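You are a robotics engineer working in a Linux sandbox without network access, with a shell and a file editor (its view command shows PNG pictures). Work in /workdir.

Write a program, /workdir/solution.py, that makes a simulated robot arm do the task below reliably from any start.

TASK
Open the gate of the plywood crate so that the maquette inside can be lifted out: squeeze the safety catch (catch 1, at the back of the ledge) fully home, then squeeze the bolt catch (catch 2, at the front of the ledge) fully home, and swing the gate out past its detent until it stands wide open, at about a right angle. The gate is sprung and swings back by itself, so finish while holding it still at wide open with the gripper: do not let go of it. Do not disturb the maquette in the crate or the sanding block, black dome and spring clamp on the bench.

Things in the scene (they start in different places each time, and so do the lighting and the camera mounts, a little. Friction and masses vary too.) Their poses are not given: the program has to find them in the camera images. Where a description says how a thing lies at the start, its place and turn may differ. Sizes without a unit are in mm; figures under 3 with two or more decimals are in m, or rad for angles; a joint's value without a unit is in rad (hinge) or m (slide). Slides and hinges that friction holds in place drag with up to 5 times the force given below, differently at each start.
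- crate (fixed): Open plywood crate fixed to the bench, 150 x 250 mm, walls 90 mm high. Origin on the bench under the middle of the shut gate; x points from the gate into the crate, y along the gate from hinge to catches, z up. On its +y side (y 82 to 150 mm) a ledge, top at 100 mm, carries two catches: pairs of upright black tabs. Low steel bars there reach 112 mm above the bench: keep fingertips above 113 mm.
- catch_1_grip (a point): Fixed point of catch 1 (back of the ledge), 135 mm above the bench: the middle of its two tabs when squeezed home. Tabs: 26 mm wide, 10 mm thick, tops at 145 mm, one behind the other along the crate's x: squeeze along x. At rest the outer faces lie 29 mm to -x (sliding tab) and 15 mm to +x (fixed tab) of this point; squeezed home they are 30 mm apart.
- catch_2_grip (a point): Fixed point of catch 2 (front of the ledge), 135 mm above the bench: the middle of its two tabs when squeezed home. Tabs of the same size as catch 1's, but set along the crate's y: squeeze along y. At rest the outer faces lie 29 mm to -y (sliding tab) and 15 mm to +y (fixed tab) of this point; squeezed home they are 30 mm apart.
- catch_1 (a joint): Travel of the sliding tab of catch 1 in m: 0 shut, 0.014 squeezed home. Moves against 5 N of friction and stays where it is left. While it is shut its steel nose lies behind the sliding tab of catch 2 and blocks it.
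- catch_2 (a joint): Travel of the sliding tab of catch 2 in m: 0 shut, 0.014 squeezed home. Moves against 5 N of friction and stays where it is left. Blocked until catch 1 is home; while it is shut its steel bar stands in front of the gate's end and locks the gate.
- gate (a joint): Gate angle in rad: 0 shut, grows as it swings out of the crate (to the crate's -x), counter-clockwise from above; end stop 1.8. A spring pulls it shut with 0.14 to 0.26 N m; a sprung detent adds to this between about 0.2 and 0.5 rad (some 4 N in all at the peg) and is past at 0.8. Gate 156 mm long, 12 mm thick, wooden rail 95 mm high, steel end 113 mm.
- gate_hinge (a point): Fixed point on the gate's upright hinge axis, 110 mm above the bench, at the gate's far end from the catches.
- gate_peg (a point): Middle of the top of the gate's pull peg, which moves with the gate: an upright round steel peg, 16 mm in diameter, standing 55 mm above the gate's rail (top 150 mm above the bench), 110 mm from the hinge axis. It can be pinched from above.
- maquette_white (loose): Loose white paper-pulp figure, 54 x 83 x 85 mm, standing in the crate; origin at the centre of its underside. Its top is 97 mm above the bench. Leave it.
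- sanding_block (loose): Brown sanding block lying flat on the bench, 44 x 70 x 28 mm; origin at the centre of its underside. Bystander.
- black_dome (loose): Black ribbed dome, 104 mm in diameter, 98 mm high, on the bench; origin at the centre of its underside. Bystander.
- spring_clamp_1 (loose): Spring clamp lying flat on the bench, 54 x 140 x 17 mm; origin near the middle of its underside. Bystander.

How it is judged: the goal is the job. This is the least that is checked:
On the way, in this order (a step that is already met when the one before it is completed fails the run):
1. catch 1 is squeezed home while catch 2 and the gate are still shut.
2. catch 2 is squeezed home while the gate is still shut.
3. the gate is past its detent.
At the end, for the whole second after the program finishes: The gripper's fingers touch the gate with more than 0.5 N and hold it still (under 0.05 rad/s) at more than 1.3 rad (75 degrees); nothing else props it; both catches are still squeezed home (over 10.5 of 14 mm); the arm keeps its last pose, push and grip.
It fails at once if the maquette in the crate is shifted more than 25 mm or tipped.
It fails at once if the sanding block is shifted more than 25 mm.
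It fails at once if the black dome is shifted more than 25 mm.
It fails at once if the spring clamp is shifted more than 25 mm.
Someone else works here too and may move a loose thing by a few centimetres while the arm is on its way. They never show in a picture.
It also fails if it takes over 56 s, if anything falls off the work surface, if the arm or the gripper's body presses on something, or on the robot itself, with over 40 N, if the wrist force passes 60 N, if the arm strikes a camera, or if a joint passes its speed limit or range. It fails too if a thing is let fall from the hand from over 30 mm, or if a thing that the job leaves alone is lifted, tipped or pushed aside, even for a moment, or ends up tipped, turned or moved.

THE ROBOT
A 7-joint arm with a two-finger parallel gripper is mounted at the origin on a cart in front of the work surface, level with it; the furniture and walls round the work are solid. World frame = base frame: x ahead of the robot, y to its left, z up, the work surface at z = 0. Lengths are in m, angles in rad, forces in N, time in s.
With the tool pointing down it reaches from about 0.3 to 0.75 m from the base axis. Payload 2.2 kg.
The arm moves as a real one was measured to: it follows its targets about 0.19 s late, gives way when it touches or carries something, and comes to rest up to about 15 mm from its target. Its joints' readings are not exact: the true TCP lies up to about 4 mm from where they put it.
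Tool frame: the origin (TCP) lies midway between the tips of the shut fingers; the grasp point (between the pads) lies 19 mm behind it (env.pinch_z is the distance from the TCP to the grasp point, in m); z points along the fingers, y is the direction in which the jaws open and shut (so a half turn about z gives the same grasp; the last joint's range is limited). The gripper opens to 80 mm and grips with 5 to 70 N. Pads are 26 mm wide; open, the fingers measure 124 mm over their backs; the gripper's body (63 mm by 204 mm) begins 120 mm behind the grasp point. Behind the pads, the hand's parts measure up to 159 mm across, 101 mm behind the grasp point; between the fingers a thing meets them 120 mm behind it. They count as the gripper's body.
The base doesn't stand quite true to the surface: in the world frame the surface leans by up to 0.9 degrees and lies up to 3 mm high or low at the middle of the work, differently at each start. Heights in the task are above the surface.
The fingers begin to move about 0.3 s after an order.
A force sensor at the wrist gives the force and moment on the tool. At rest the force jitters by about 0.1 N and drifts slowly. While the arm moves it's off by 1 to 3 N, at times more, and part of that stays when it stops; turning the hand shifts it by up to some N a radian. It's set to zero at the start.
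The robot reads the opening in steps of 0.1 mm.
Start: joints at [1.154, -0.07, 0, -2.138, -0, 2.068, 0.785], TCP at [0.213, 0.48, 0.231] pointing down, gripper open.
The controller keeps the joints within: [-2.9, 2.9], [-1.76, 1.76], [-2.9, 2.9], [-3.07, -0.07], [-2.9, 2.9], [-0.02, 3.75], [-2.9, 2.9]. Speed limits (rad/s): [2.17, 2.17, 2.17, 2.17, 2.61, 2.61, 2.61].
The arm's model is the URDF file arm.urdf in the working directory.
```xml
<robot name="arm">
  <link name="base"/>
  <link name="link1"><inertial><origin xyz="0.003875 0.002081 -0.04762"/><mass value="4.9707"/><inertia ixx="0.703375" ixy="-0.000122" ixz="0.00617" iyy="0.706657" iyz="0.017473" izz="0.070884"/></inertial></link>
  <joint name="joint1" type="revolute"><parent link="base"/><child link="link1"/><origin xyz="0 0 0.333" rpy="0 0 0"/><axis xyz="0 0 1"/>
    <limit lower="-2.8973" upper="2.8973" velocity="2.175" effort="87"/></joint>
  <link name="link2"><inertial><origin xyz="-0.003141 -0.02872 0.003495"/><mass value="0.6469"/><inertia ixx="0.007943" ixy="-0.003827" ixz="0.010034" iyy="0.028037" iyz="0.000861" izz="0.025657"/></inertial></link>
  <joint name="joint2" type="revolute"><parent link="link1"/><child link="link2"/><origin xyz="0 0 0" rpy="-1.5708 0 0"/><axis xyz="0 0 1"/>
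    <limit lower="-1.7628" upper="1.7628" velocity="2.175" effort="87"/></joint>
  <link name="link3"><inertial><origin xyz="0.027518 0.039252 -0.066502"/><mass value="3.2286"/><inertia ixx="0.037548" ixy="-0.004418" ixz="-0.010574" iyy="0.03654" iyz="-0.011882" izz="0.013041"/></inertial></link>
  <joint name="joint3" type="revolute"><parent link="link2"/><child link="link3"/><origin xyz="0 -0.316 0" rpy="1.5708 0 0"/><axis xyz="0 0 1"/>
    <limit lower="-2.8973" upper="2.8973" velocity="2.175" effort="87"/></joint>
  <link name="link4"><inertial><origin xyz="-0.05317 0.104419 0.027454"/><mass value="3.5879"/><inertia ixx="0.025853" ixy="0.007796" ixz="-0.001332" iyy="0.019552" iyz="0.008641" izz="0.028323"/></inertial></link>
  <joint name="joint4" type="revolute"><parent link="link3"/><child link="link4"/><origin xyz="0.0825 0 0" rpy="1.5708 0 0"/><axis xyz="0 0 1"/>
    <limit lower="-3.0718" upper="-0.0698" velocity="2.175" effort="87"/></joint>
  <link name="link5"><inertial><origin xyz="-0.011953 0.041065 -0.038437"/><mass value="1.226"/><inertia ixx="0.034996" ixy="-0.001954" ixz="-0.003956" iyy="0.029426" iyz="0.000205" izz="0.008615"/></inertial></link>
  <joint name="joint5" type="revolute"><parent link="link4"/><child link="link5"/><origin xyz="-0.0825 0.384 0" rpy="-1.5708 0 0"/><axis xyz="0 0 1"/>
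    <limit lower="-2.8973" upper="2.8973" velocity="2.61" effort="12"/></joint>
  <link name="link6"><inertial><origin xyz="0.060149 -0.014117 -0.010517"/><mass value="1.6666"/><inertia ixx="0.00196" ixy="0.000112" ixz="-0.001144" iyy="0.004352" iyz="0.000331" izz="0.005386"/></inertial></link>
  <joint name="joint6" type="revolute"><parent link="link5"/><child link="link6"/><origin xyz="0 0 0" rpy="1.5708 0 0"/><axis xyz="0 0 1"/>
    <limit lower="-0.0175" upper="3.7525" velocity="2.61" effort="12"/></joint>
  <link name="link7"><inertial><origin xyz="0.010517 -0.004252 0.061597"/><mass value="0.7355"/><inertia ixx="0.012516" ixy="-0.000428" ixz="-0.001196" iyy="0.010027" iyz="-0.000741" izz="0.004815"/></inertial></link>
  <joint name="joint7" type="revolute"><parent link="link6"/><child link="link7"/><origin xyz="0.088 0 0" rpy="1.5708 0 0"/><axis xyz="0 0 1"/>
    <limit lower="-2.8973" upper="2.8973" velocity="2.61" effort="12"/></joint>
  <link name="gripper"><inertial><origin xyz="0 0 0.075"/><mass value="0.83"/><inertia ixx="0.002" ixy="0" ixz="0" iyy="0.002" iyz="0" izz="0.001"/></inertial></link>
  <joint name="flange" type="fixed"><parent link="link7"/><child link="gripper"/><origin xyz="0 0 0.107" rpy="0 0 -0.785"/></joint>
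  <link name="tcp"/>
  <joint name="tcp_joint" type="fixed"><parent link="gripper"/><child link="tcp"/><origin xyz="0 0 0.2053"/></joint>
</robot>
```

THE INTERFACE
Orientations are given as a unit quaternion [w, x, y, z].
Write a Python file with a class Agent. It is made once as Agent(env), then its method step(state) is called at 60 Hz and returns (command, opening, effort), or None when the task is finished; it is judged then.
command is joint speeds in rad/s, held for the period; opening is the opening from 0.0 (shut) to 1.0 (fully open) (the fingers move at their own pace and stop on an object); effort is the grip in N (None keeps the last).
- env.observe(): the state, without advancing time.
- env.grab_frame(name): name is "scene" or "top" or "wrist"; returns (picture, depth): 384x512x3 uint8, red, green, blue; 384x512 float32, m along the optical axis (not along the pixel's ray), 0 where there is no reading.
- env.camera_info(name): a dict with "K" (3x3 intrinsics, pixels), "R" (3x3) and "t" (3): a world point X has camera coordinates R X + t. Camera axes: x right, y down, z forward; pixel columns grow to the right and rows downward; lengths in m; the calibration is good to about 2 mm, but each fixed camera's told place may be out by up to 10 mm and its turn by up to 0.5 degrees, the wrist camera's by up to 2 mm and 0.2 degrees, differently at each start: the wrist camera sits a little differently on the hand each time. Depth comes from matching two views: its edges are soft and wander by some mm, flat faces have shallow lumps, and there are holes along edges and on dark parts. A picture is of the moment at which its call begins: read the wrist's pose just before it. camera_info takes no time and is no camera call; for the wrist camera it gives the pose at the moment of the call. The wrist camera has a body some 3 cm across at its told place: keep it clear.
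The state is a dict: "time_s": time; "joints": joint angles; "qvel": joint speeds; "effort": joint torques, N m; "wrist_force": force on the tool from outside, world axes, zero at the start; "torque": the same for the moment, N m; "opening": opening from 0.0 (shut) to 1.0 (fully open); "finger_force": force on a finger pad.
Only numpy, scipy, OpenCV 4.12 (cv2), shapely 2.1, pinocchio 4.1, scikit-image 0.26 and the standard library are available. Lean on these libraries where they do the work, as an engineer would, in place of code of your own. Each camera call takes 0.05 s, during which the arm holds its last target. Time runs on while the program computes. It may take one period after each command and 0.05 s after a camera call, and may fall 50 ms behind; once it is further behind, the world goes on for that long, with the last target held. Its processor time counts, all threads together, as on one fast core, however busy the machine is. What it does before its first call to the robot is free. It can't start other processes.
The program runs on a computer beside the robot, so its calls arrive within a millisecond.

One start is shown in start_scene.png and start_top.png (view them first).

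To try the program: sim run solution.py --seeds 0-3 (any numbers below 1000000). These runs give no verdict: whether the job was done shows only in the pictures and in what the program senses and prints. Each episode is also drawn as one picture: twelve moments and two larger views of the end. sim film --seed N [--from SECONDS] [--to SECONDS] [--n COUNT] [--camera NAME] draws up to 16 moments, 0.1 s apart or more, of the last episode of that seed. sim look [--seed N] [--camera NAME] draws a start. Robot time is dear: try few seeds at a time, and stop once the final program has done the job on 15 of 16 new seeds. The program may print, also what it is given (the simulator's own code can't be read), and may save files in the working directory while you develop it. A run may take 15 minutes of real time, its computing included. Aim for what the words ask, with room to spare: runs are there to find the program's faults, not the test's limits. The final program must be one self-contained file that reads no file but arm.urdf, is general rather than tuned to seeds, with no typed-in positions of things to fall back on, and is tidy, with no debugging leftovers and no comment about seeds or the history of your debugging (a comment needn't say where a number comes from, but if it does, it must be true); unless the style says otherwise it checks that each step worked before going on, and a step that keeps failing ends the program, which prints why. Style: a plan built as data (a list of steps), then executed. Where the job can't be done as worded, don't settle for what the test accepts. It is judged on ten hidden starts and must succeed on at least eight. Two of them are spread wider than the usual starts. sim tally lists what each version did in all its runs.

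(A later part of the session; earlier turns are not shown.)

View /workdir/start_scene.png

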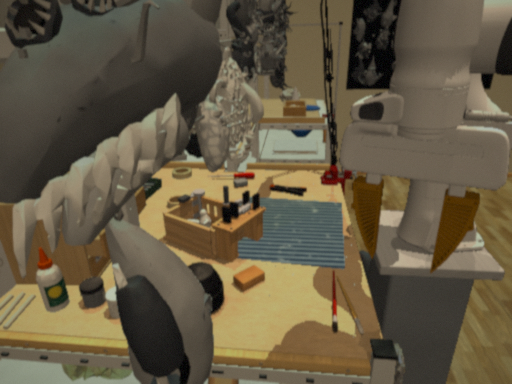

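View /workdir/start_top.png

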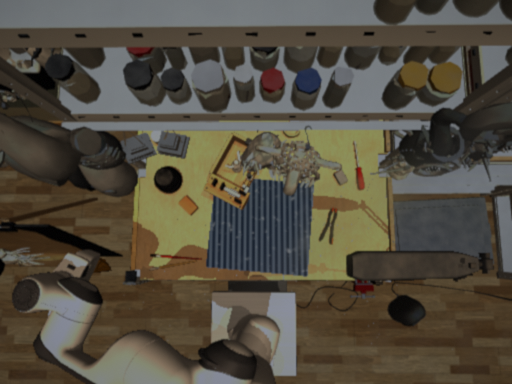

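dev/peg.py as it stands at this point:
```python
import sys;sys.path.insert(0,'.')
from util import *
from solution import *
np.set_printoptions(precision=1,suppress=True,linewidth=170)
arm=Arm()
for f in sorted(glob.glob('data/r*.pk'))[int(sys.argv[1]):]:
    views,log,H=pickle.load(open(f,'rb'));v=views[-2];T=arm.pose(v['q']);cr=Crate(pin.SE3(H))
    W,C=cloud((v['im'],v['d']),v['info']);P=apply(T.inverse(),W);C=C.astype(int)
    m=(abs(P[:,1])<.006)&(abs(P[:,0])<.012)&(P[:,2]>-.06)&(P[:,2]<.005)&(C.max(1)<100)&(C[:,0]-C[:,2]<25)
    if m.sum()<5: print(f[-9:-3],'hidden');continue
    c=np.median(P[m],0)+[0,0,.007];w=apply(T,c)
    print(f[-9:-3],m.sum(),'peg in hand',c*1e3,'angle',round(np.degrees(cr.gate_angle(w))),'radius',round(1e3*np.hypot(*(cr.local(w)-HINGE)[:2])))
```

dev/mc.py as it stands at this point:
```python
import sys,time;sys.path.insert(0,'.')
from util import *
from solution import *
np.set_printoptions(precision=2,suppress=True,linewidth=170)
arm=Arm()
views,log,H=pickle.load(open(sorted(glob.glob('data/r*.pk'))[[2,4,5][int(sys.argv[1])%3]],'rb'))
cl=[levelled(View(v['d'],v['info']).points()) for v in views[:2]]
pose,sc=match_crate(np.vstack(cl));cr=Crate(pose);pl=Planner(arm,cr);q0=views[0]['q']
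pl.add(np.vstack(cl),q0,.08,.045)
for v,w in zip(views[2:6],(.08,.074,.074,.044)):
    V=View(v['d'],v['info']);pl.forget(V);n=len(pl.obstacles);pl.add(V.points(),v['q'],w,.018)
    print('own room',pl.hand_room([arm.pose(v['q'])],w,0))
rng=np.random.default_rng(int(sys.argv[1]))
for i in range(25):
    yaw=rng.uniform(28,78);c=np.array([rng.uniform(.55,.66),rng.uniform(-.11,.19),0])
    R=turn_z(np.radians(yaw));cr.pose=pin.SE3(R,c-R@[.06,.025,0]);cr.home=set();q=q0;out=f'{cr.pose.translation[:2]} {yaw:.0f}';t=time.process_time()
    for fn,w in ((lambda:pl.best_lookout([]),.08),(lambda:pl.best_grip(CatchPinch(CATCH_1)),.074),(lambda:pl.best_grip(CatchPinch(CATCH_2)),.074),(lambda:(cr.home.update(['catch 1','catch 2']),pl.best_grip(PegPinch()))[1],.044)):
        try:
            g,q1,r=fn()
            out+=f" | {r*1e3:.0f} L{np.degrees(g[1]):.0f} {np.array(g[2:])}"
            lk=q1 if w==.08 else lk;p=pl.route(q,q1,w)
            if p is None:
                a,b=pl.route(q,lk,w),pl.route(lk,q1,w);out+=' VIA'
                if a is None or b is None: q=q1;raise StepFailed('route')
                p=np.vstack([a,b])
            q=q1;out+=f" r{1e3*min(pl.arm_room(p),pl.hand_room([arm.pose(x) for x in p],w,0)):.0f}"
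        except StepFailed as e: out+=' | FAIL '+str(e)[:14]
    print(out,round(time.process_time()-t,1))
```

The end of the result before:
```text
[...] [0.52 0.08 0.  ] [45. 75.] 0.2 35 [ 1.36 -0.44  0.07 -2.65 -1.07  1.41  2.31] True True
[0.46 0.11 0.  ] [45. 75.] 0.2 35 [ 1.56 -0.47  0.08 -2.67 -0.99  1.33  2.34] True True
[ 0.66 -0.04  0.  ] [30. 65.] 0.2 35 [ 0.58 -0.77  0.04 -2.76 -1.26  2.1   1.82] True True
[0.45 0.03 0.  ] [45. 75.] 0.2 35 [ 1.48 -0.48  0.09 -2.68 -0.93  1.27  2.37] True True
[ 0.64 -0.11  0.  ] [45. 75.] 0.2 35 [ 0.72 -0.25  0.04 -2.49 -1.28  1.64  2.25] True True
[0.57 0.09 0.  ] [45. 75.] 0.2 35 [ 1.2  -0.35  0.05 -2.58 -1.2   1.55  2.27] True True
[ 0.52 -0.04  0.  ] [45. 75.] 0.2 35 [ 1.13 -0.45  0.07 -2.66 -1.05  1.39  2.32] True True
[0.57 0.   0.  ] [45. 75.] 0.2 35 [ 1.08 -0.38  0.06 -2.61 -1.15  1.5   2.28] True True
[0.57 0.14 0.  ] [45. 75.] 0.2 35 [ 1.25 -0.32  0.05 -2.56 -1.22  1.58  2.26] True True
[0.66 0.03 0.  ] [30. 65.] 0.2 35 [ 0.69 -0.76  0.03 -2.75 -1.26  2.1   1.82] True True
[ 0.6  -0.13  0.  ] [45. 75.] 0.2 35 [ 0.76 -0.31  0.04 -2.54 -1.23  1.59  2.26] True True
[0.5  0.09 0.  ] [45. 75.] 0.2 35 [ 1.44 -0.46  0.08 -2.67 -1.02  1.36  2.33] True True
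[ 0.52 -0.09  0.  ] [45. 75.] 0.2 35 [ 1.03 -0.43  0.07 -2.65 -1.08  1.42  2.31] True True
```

```bash
cd /workdir; cat solution.py dev/tail.py > dbg.py; sim run dbg.py --seeds 100-102 | grep -v drawn; python dev/audit.py -3; python dev/peg.py -3; python - <<'E'
import pickle,glob,cv2,numpy as np
rows=[]
for f in sorted(glob.glob('data/r*.pk'))[-3:]:
    v=pickle.load(open(f,'rb'))[0];rows.append(np.hstack([v[i]['im'][:,:,::-1] for i in (2,3,-2)]))
cv2.imwrite('m.png',np.vstack(rows))
E
```

View /workdir/m.png

```text
seed 100: ran (39.52 s, 1.93 s of it while the program computed)
  peaks (forces smoothed over 0.04 s; joint_speed as a share of its limit): {'wrist_N': 13.27, 'joint_speed': 0.65}
  printed:
      0.0 s  find the crate
      0.1 s  map what hangs over the crate
        [45. 75.] (0.2,) 35
      2.3 s  measure the crate
        [ 0. 20.] () 35
       fit 1054 0.98 shift [ 4.1 -5.  -1.3] [ 0.5  0.6 -1.6] pose [ 0.565  0.031 -0.002] 54.4
      4.4 s  squeeze catch 1
        [270.  15.] (0.0, 0.0) 35
       fit 1472 0.99 shift [ 4.9  3.8 -0. ] [-0.   0.3 -0.4] pose [ 0.565  0.037 -0.001] 54.1
      leaning 15 degrees, 35 mm of room
      squeezed to 28.9 mm
     14.6 s  squeeze catch 2
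        [360.  25.] (0.0, 0.0) 35
       fit 1746 0.98 shift [-6.8 -4.6 -2. ] [0.7 0.9 0.5] pose [ 0.564  0.029 -0.004] 54.6
      leaning 25 degrees, 30 mm of room
      squeezed to 28.9 mm
     25.4 s  swing the gate open
        [-12.  89.] (np.float64(0.0), 0.2) 31
       fit 2618 0.99 shift [ 3.8 10.4 -0.6] [2.2 0.3 1.5] pose [ 0.56   0.042 -0.007] 56.1
      leaning 89 degrees, 26 mm of room
     37.4 s  hold the gate still
      holding the gate at 91 degrees
     38.1 s  done
    r1799219838301895248
seed 101: ran (40.04 s, 1.66 s of it while the program computed)
  peaks (forces smoothed over 0.04 s; joint_speed as a share of its limit): {'wrist_N': 11.67, 'joint_speed': 0.66}
  printed:
      0.0 s  find the crate
      0.1 s  map what hangs over the crate
        [45. 75.] (0.2,) 35
      2.4 s  measure the crate
        [ 0. 20.] () 35
       fit 949 0.98 shift [-3.5  2.1 -3.8] [-0.7  0.4 -4.3] pose [ 0.569  0.036 -0.002] 71.7
      4.4 s  squeeze catch 1
        [270.   5.] (0.0, 0.0) 35
       fit 1744 1.0 shift [3.5 2.5 0.6] [-1.1  0.5 -0.5] pose [ 0.568  0.039 -0.001] 71.2
      leaning 5 degrees, 35 mm of room
      squeezed to 28.9 mm
     14.2 s  squeeze catch 2
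        [360. -15.] (0.0, 0.0) 35
       fit 2180 0.98 shift [-3.2 -7.6  0.6] [-1.4  0.9  0.5] pose [0.574 0.034 0.001] 71.7
      leaning 15 degrees, 28 mm of room
      squeezed to 28.8 mm
     24.2 s  swing the gate open
        [-22.  89.] (np.float64(0.0), -0.4) 27
       fit 2413 0.98 shift [ 3.3 10.5 -4.1] [ 0.7 -0.2  1.2] pose [ 0.564  0.047 -0.008] 72.9
      leaning 89 degrees, 26 mm of room
     37.9 s  hold the gate still
      holding the gate at 91 degrees
     38.6 s  done
    r1799219834422874487
seed 102: ran (39.92 s, 1.75 s of it while the program computed)
  peaks (forces smoothed over 0.04 s; joint_speed as a share of its limit): {'wrist_N': 12.27, 'joint_speed': 0.65}
  printed:
      0.0 s  find the crate
      0.1 s  map what hangs over the crate
        [45. 75.] (0.2,) 35
      2.4 s  measure the crate
        [ 0. 20.] () 35
       fit 981 0.98 shift [-10.8  -1.   -3.1] [ 0.2 -0.2  0.1] pose [ 0.559  0.058 -0.004] 68.1
      4.4 s  squeeze catch 1
        [270.   5.] (0.0, 0.0) 35
       fit 1808 1.0 shift [1.3 3.  0.1] [-0.2  0.  -0.2] pose [ 0.557  0.059 -0.002] 68.0
      leaning 5 degrees, 35 mm of room
      squeezed to 29.0 mm
     15.0 s  squeeze catch 2
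        [360.  25.] (0.0, 0.0) 35
       fit 1651 0.98 shift [-2.7 -2.2 -2.3] [0.5 0.3 0.4] pose [ 0.558  0.057 -0.006] 68.4
      leaning 25 degrees, 35 mm of room
      squeezed to 29.0 mm
     25.6 s  swing the gate open
        [-23.  89.] (np.float64(0.0), -0.2) 35
       fit 2438 0.98 shift [6.  7.5 3.8] [ 1.8 -0.8  1.2] pose [ 0.554  0.07  -0.006] 69.6
      leaning 89 degrees, 35 mm of room
     37.8 s  hold the gate still
      holding the gate at 91 degrees
     38.5 s  done
    r1799219834326509554
3 run
509554 room 14 (25.4, np.int64(14)) target in hand [ -0.7   0.  -13.5] [ -2.5   2.4 -10.9] [  3.3  -1.1 -24. ] endF [ -5.8  -2.3 -11. ] w 13.3 qv 0.002
874487 room 22 (31.8, np.int64(13)) target in hand [ -2.4   0.3 -12.8] [  0.4   3.1 -12.1] [  2.8  -1.7 -24.2] endF [-3.6 -0.  -0.4] w 13.2 qv 0.002
895248 room 22 (25.4, np.int64(13)) target in hand [ -2.9  -1.7 -12.4] [ -3.3   2.5 -11.8] [  1.4  -2.2 -24.9] endF [-8.1 -3.4 -3. ] w 13.3 qv 0.002
509554 835 peg in hand [  0.1   0.  -21. ] angle 92 radius 111
874487 816 peg in hand [  0.4   0.1 -21.7] angle 91 radius 110
895248 26 peg in hand [  8.5  -5.3 -14.5] angle 88 radius 111
```

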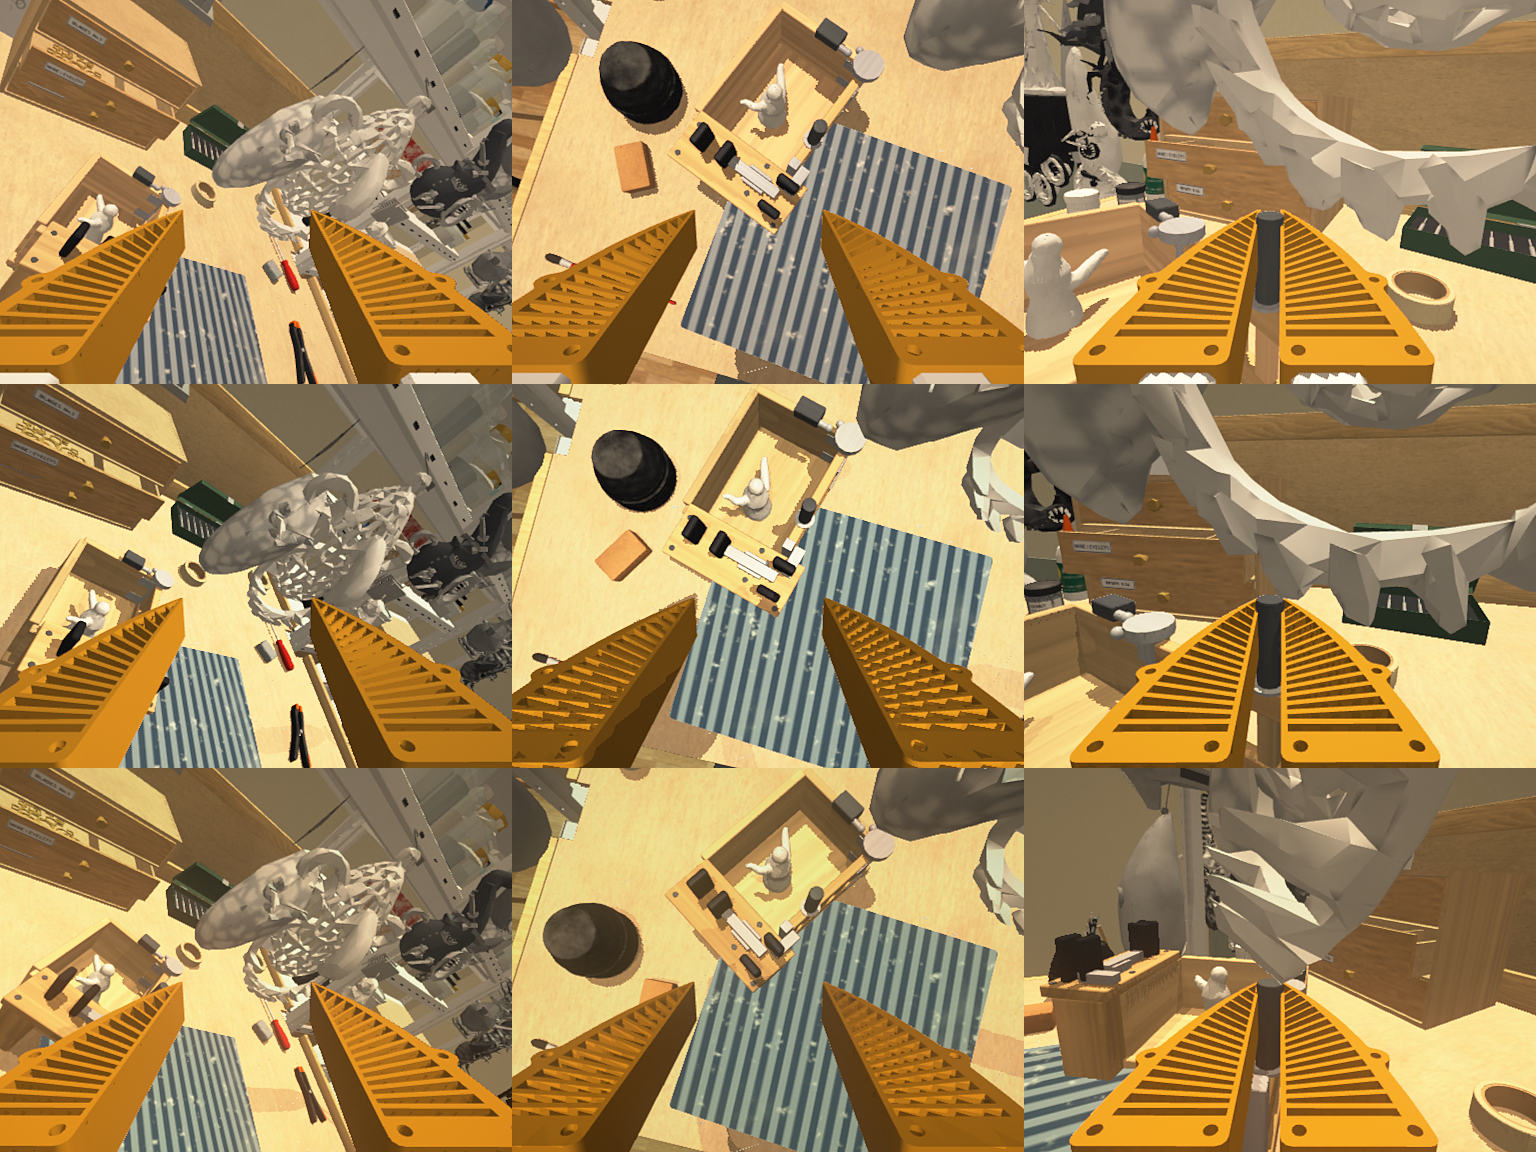

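```bash
cd /workdir; sed -i 's/\[\[2,4,5\]\[/[[-1,-2,-3][/; s/views\[2:6\],(.08,/views[2:7],(.08,.08,/' dev/mc.py; for i in 0 1 2; do OMP_NUM_THREADS=1 python dev/mc.py $i > /tmp/mc$i & done; wait; cat /tmp/mc[012] | grep -c '^\['; grep -h FAIL /tmp/mc[012] | sed 's/\[0. 0.\]//g;s/\[\]//'; python -m pyflakes solution.py 2>&1 | head -3; sim run solution.py --seeds 200-207
```

```text
75
[ 0.65 -0.17] 75 | 35 L40  r35 | FAIL no way to grip | 35 L80  r33 | 35 L89 [ 0.  -0.4] r35 0.4
[0.64 0.02] 77 | 35 L30  r35 | 35 L15  r35 | FAIL no way to grip | FAIL no way to grip 1.0
[ 0.65 -0.03] 71 | 35 L40  r35 | 35 L30  r35 | 9 L90  r21 | 5 L-89  VIA | FAIL route 0.8
seed 200: ran (37.83 s, 1.07 s of it while the program computed)
  peaks (forces smoothed over 0.04 s; joint_speed as a share of its limit): {'wrist_N': 9.17, 'joint_speed': 0.65}
  printed:
      0.0 s  find the crate
      0.1 s  map what hangs over the crate
      2.5 s  measure the crate
      4.5 s  squeeze catch 1
      leaning 30 degrees, 35 mm of room
      squeezed to 28.8 mm
     14.0 s  squeeze catch 2
      leaning 90 degrees, 35 mm of room
      squeezed to 29.1 mm
     25.9 s  swing the gate open
      leaning 89 degrees, 22 mm of room
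     35.8 s  hold the gate still
      holding the gate at 90 degrees
     36.5 s  done
seed 201: ran (39.53 s, 1.68 s of it while the program computed)
  peaks (forces smoothed over 0.04 s; joint_speed as a share of its limit): {'wrist_N': 12.87, 'joint_speed': 0.65}
  printed:
      0.0 s  find the crate
      0.1 s  map what hangs over the crate
      2.4 s  measure the crate
      4.0 s  squeeze catch 1
      leaning 0 degrees, 35 mm of room
      squeezed to 28.9 mm
     15.4 s  squeeze catch 2
      leaning 50 degrees, 35 mm of room
      squeezed to 29.0 mm
     25.9 s  swing the gate open
      leaning 78 degrees, 19 mm of room
     37.5 s  hold the gate still
      holding the gate at 90 degrees
     38.2 s  done
seed 202: ran (38.09 s, 1.21 s of it while the program computed)
  peaks (forces smoothed over 0.04 s; joint_speed as a share of its limit): {'wrist_N': 13.42, 'joint_speed': 0.65}
  printed:
      0.0 s  find the crate
      0.1 s  map what hangs over the crate
      2.7 s  measure the crate
      4.6 s  squeeze catch 1
      leaning 20 degrees, 31 mm of room
      squeezed to 28.7 mm
     15.4 s  squeeze catch 2
      leaning 80 degrees, 35 mm of room
      squeezed to 29.1 mm
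     25.7 s  swing the gate open
      leaning 89 degrees, 21 mm of room
     36.1 s  hold the gate still
      holding the gate at 91 degrees
     36.8 s  done
seed 203: ran (38.39 s, 0.96 s of it while the program computed)
  peaks (forces smoothed over 0.04 s; joint_speed as a share of its limit): {'wrist_N': 12.35, 'joint_speed': 0.65}
  printed:
      0.0 s  find the crate
      0.1 s  map what hangs over the crate
      2.6 s  measure the crate
      4.3 s  squeeze catch 1
      leaning 40 degrees, 31 mm of room
      squeezed to 28.8 mm
     15.1 s  squeeze catch 2
      leaning 75 degrees, 35 mm of room
      squeezed to 29.1 mm
     26.3 s  swing the gate open
      leaning 89 degrees, 23 mm of room
     36.4 s  hold the gate still
      holding the gate at 89 degrees
     37.1 s  done
seed 204: ran (39.51 s, 0.96 s of it while the program computed)
  peaks (forces smoothed over 0.04 s; joint_speed as a share of its limit): {'wrist_N': 17.13, 'joint_speed': 0.65}
  printed:
      0.0 s  find the crate
      0.1 s  map what hangs over the crate
      2.5 s  measure the crate
      4.1 s  squeeze catch 1
      leaning 20 degrees, 35 mm of room
      squeezed to 28.7 mm
     15.2 s  squeeze catch 2
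      leaning 30 degrees, 35 mm of room
      squeezed to 28.9 mm
     26.2 s  swing the gate open
      leaning 55 degrees, 35 mm of room
     37.5 s  hold the gate still
      holding the gate at 89 degrees
     38.2 s  done
seed 205: ran (38.25 s, 1.3 s of it while the program computed)
  peaks (forces smoothed over 0.04 s; joint_speed as a share of its limit): {'wrist_N': 15.81, 'joint_speed': 0.65}
  printed:
      0.0 s  find the crate
      0.1 s  map what hangs over the crate
      2.5 s  measure the crate
      4.1 s  squeeze catch 1
      leaning 20 degrees, 35 mm of room
      squeezed to 28.8 mm
     13.5 s  squeeze catch 2
      leaning 40 degrees, 35 mm of room
      squeezed to 28.9 mm
     24.7 s  swing the gate open
      leaning 78 degrees, 32 mm of room
     36.2 s  hold the gate still
      holding the gate at 88 degrees
     37.0 s  done
seed 206: ran (38.6 s, 1.52 s of it while the program computed)
  peaks (forces smoothed over 0.04 s; joint_speed as a share of its limit): {'wrist_N': 9.71, 'joint_speed': 0.65}
  printed:
      0.0 s  find the crate
      0.1 s  map what hangs over the crate
      2.4 s  measure the crate
      4.3 s  squeeze catch 1
      leaning 30 degrees, 35 mm of room
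      squeezed to 28.8 mm
     13.9 s  squeeze catch 2
      leaning 80 degrees, 35 mm of room
      squeezed to 29.0 mm
     25.3 s  swing the gate open
      leaning 89 degrees, 25 mm of room
     36.6 s  hold the gate still
      holding the gate at 91 degrees
     37.3 s  done
seed 207: ran (37.64 s, 1.34 s of it while the program computed)
  peaks (forces smoothed over 0.04 s; joint_speed as a share of its limit): {'wrist_N': 14.83, 'joint_speed': 0.65}
  printed:
      0.0 s  find the crate
      0.1 s  map what hangs over the crate
      2.7 s  measure the crate
      4.6 s  squeeze catch 1
      leaning 25 degrees, 35 mm of room
      squeezed to 28.7 mm
     15.3 s  squeeze catch 2
      leaning 55 degrees, 35 mm of room
      squeezed to 28.8 mm
     25.0 s  swing the gate open
      leaning 89 degrees, 25 mm of room
     35.6 s  hold the gate still
      holding the gate at 89 degrees
     36.3 s  done
seed 200 drawn, picture: /workdir/pics/film_41_200.png
seed 201 drawn, picture: /workdir/pics/film_41_201.png
seed 202 drawn, picture: /workdir/pics/film_41_202.png
seed 203 drawn, picture: /workdir/pics/film_41_203.png
seed 204 drawn, picture: /workdir/pics/film_41_204.png
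seed 205 drawn, picture: /workdir/pics/film_41_205.png
seed 206 drawn, picture: /workdir/pics/film_41_206.png
seed 207 drawn, picture: /workdir/pics/film_41_207.png
8 run
```

```bash
cd /workdir; sim run solution.py --seeds 208-215 | grep -E 'seed.*ran|peaks|room|squeezed|holding|done|fail|stop|poor' | paste -sd' ' | sed 's/seed/\nseed/g;s/  */ /g;s/peaks ([^)]*)//g'; python - <<'E'
import cv2,glob,numpy as np
ims=[cv2.resize(cv2.imread(glob.glob(f'pics/film_*_{s}.png')[0])[675:],None,fx=.75,fy=.75,interpolation=cv2.INTER_AREA) for s in range(200,216)]
for k in (0,1): cv2.imwrite(f'e{k}.png',np.vstack([np.hstack(ims[8*k+i:8*k+i+2]) for i in range(0,8,2)]))
E
sim tally
```

View /workdir/e0.png

View /workdir/e1.png

```text

seed 208: ran (37.84 s, 1.07 s of it while the program computed) : {'wrist_N': 10.1, 'joint_speed': 0.65} leaning 30 degrees, 35 mm of room squeezed to 28.7 mm leaning 65 degrees, 35 mm of room squeezed to 29.0 mm leaning 89 degrees, 25 mm of room holding the gate at 91 degrees 36.5 s done 
seed 209: ran (38.98 s, 1.22 s of it while the program computed) : {'wrist_N': 17.09, 'joint_speed': 0.65} leaning 35 degrees, 35 mm of room squeezed to 28.7 mm leaning 50 degrees, 35 mm of room squeezed to 28.8 mm leaning 78 degrees, 25 mm of room holding the gate at 89 degrees 37.7 s done 
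seed 210: ran (39.63 s, 1.58 s of it while the program computed) : {'wrist_N': 15.34, 'joint_speed': 0.65} leaning 25 degrees, 35 mm of room squeezed to 28.8 mm leaning 50 degrees, 35 mm of room squeezed to 28.9 mm leaning 89 degrees, 23 mm of room holding the gate at 89 degrees 38.3 s done 
seed 211: ran (38.86 s, 1.29 s of it while the program computed) : {'wrist_N': 11.12, 'joint_speed': 0.66} leaning 0 degrees, 35 mm of room squeezed to 28.9 mm leaning 10 degrees, 35 mm of room squeezed to 29.0 mm leaning 89 degrees, 23 mm of room holding the gate at 89 degrees 37.6 s done 
seed 212: ran (37.36 s, 0.84 s of it while the program computed) : {'wrist_N': 14.1, 'joint_speed': 0.65} leaning 35 degrees, 35 mm of room squeezed to 28.9 mm leaning 90 degrees, 17 mm of room squeezed to 29.1 mm leaning 89 degrees, 9 mm of room holding the gate at 89 degrees 36.1 s done 
seed 213: ran (38.81 s, 1.57 s of it while the program computed) : {'wrist_N': 12.79, 'joint_speed': 0.65} leaning 0 degrees, 35 mm of room squeezed to 28.9 mm leaning 0 degrees, 35 mm of room squeezed to 29.0 mm leaning 45 degrees, 35 mm of room holding the gate at 91 degrees 37.5 s done 
seed 214: ran (36.48 s, 0.98 s of it while the program computed) : {'wrist_N': 10.79, 'joint_speed': 0.65} leaning 25 degrees, 35 mm of room squeezed to 28.7 mm leaning 85 degrees, 26 mm of room squeezed to 29.1 mm leaning 89 degrees, 22 mm of room holding the gate at 91 degrees 35.2 s done 
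seed 215: ran (38.64 s, 1.19 s of it while the program computed) : {'wrist_N': 16.76, 'joint_speed': 0.65} leaning 25 degrees, 35 mm of room squeezed to 28.7 mm leaning 30 degrees, 35 mm of room squeezed to 29.0 mm leaning 65 degrees, 30 mm of room holding the gate at 89 degrees 37.3 s done
version 1, dev/grab.py: 4 runs, on seeds 0-3; peak wrist force 0 N, highest fall 0 mm, largest shift of a thing to be left alone 0 mm
version 2, dev/survey.py: 1 runs, on seeds 0; peak wrist force 2 N, highest fall 0 mm, largest shift of a thing to be left alone 0 mm
version 3, dev/grab.py: 12 runs, on seeds 4-15; peak wrist force 0 N, highest fall 0 mm, largest shift of a thing to be left alone 0 mm
version 4, dbg.py: 1 runs, on seeds 0; peak wrist force 13 N, highest fall 0 mm, largest shift of a thing to be left alone 0 mm
version 5, dbg.py: 1 runs, on seeds 0; peak wrist force 13 N, highest fall 0 mm, largest shift of a thing to be left alone 0 mm
version 6, dbg.py: 4 runs, on seeds 1-4; peak wrist force 19 N, highest fall 0 mm, largest shift of a thing to be left alone 0 mm
version 7, dbg.py: 4 runs, on seeds 11-14; peak wrist force 17 N, highest fall 0 mm, largest shift of a thing to be left alone 0 mm
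version 8, dbgA.py: 1 runs, on seeds 1; peak wrist force 12 N, highest fall 0 mm, largest shift of a thing to be left alone 0 mm
version 9, dbgB.py: 1 runs, on seeds 13; peak wrist force 14 N, highest fall 0 mm, largest shift of a thing to be left alone 0 mm
version 10, dbgC.py: 1 runs, on seeds 12; peak wrist force 14 N, highest fall 0 mm, largest shift of a thing to be left alone 0 mm
version 11, dbg.py: 3 runs, on seeds 100-102; peak wrist force 13 N, highest fall 0 mm, largest shift of a thing to be left alone 0 mm
version 12, solution.py as it stands: 16 runs, on seeds 200-215; peak wrist force 17 N, highest fall 0 mm, largest shift of a thing to be left alone 0 mm
```

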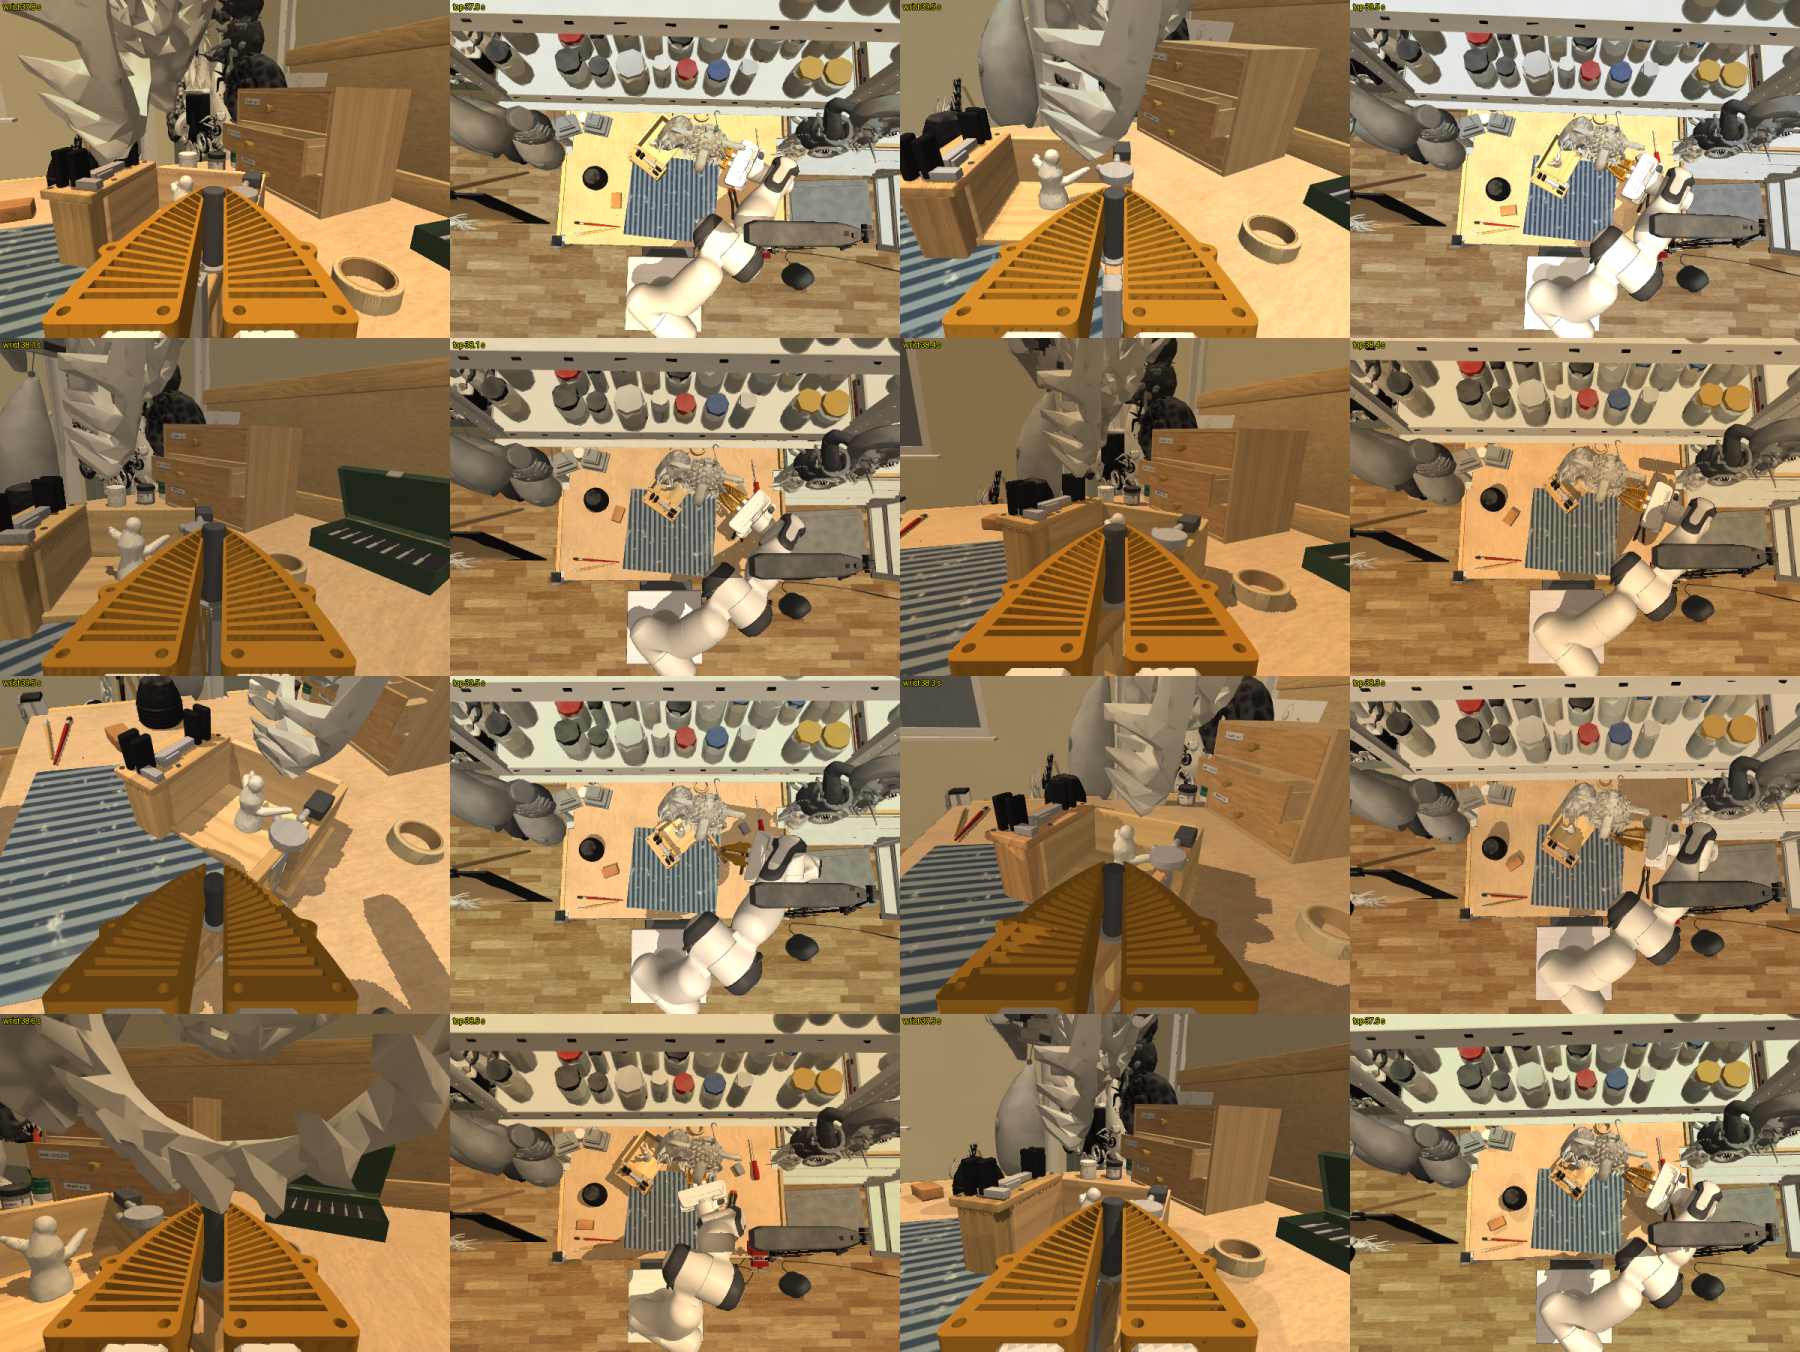

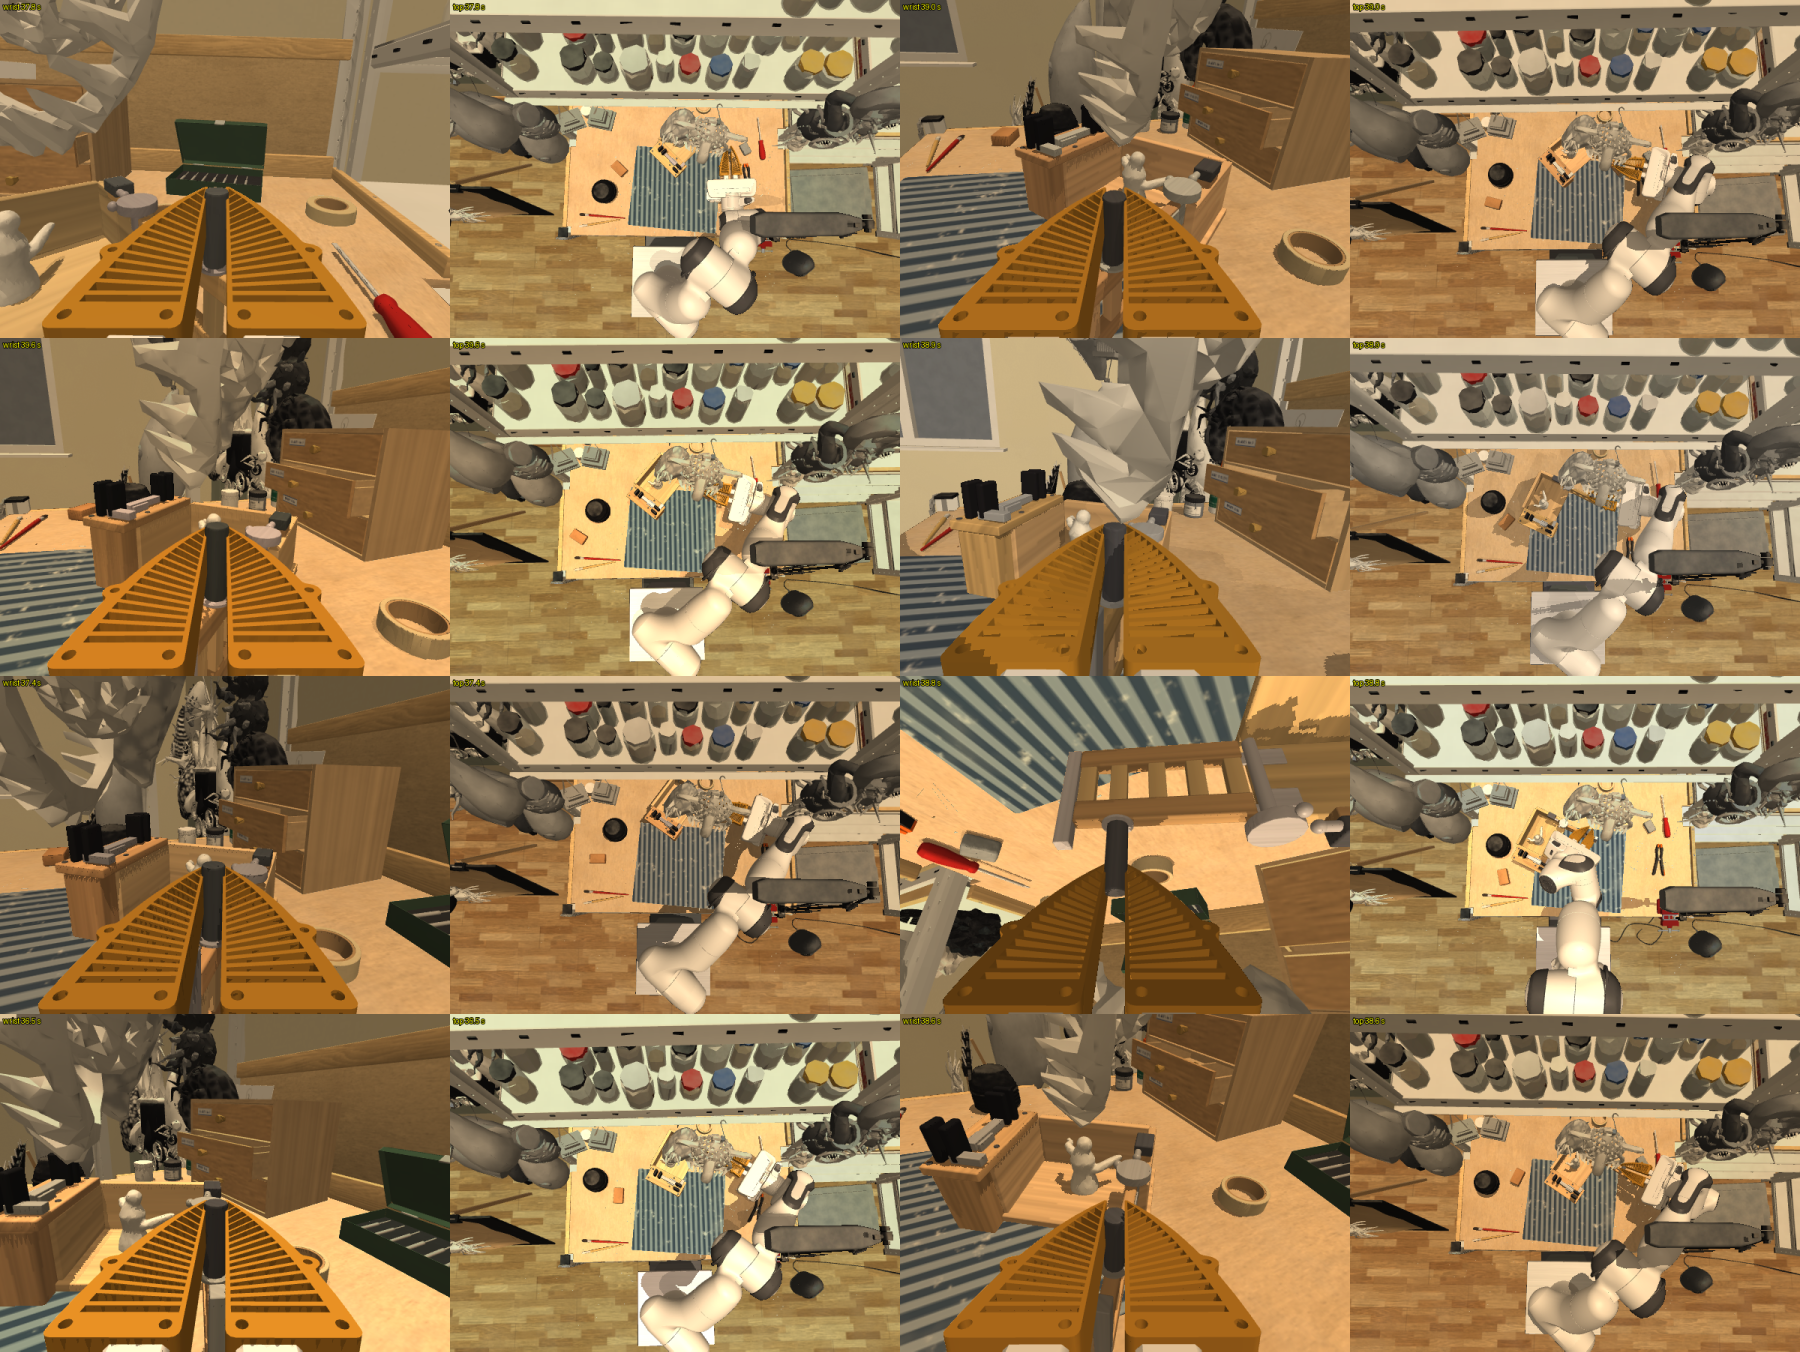

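```bash
cd /workdir; rm -rf dbg*.py m.png m2.png e0.png e1.png data dev __pycache__; ls; grep -niE 'seed|debug|pickle|open\(' solution.py; sim tally | tail -1
```

```text
arm.urdf
pics
solution.py
start_scene.png
start_top.png
version 12, solution.py as it stands: 16 runs, on seeds 200-215; peak wrist force 17 N, highest fall 0 mm, largest shift of a thing to be left alone 0 mm
```

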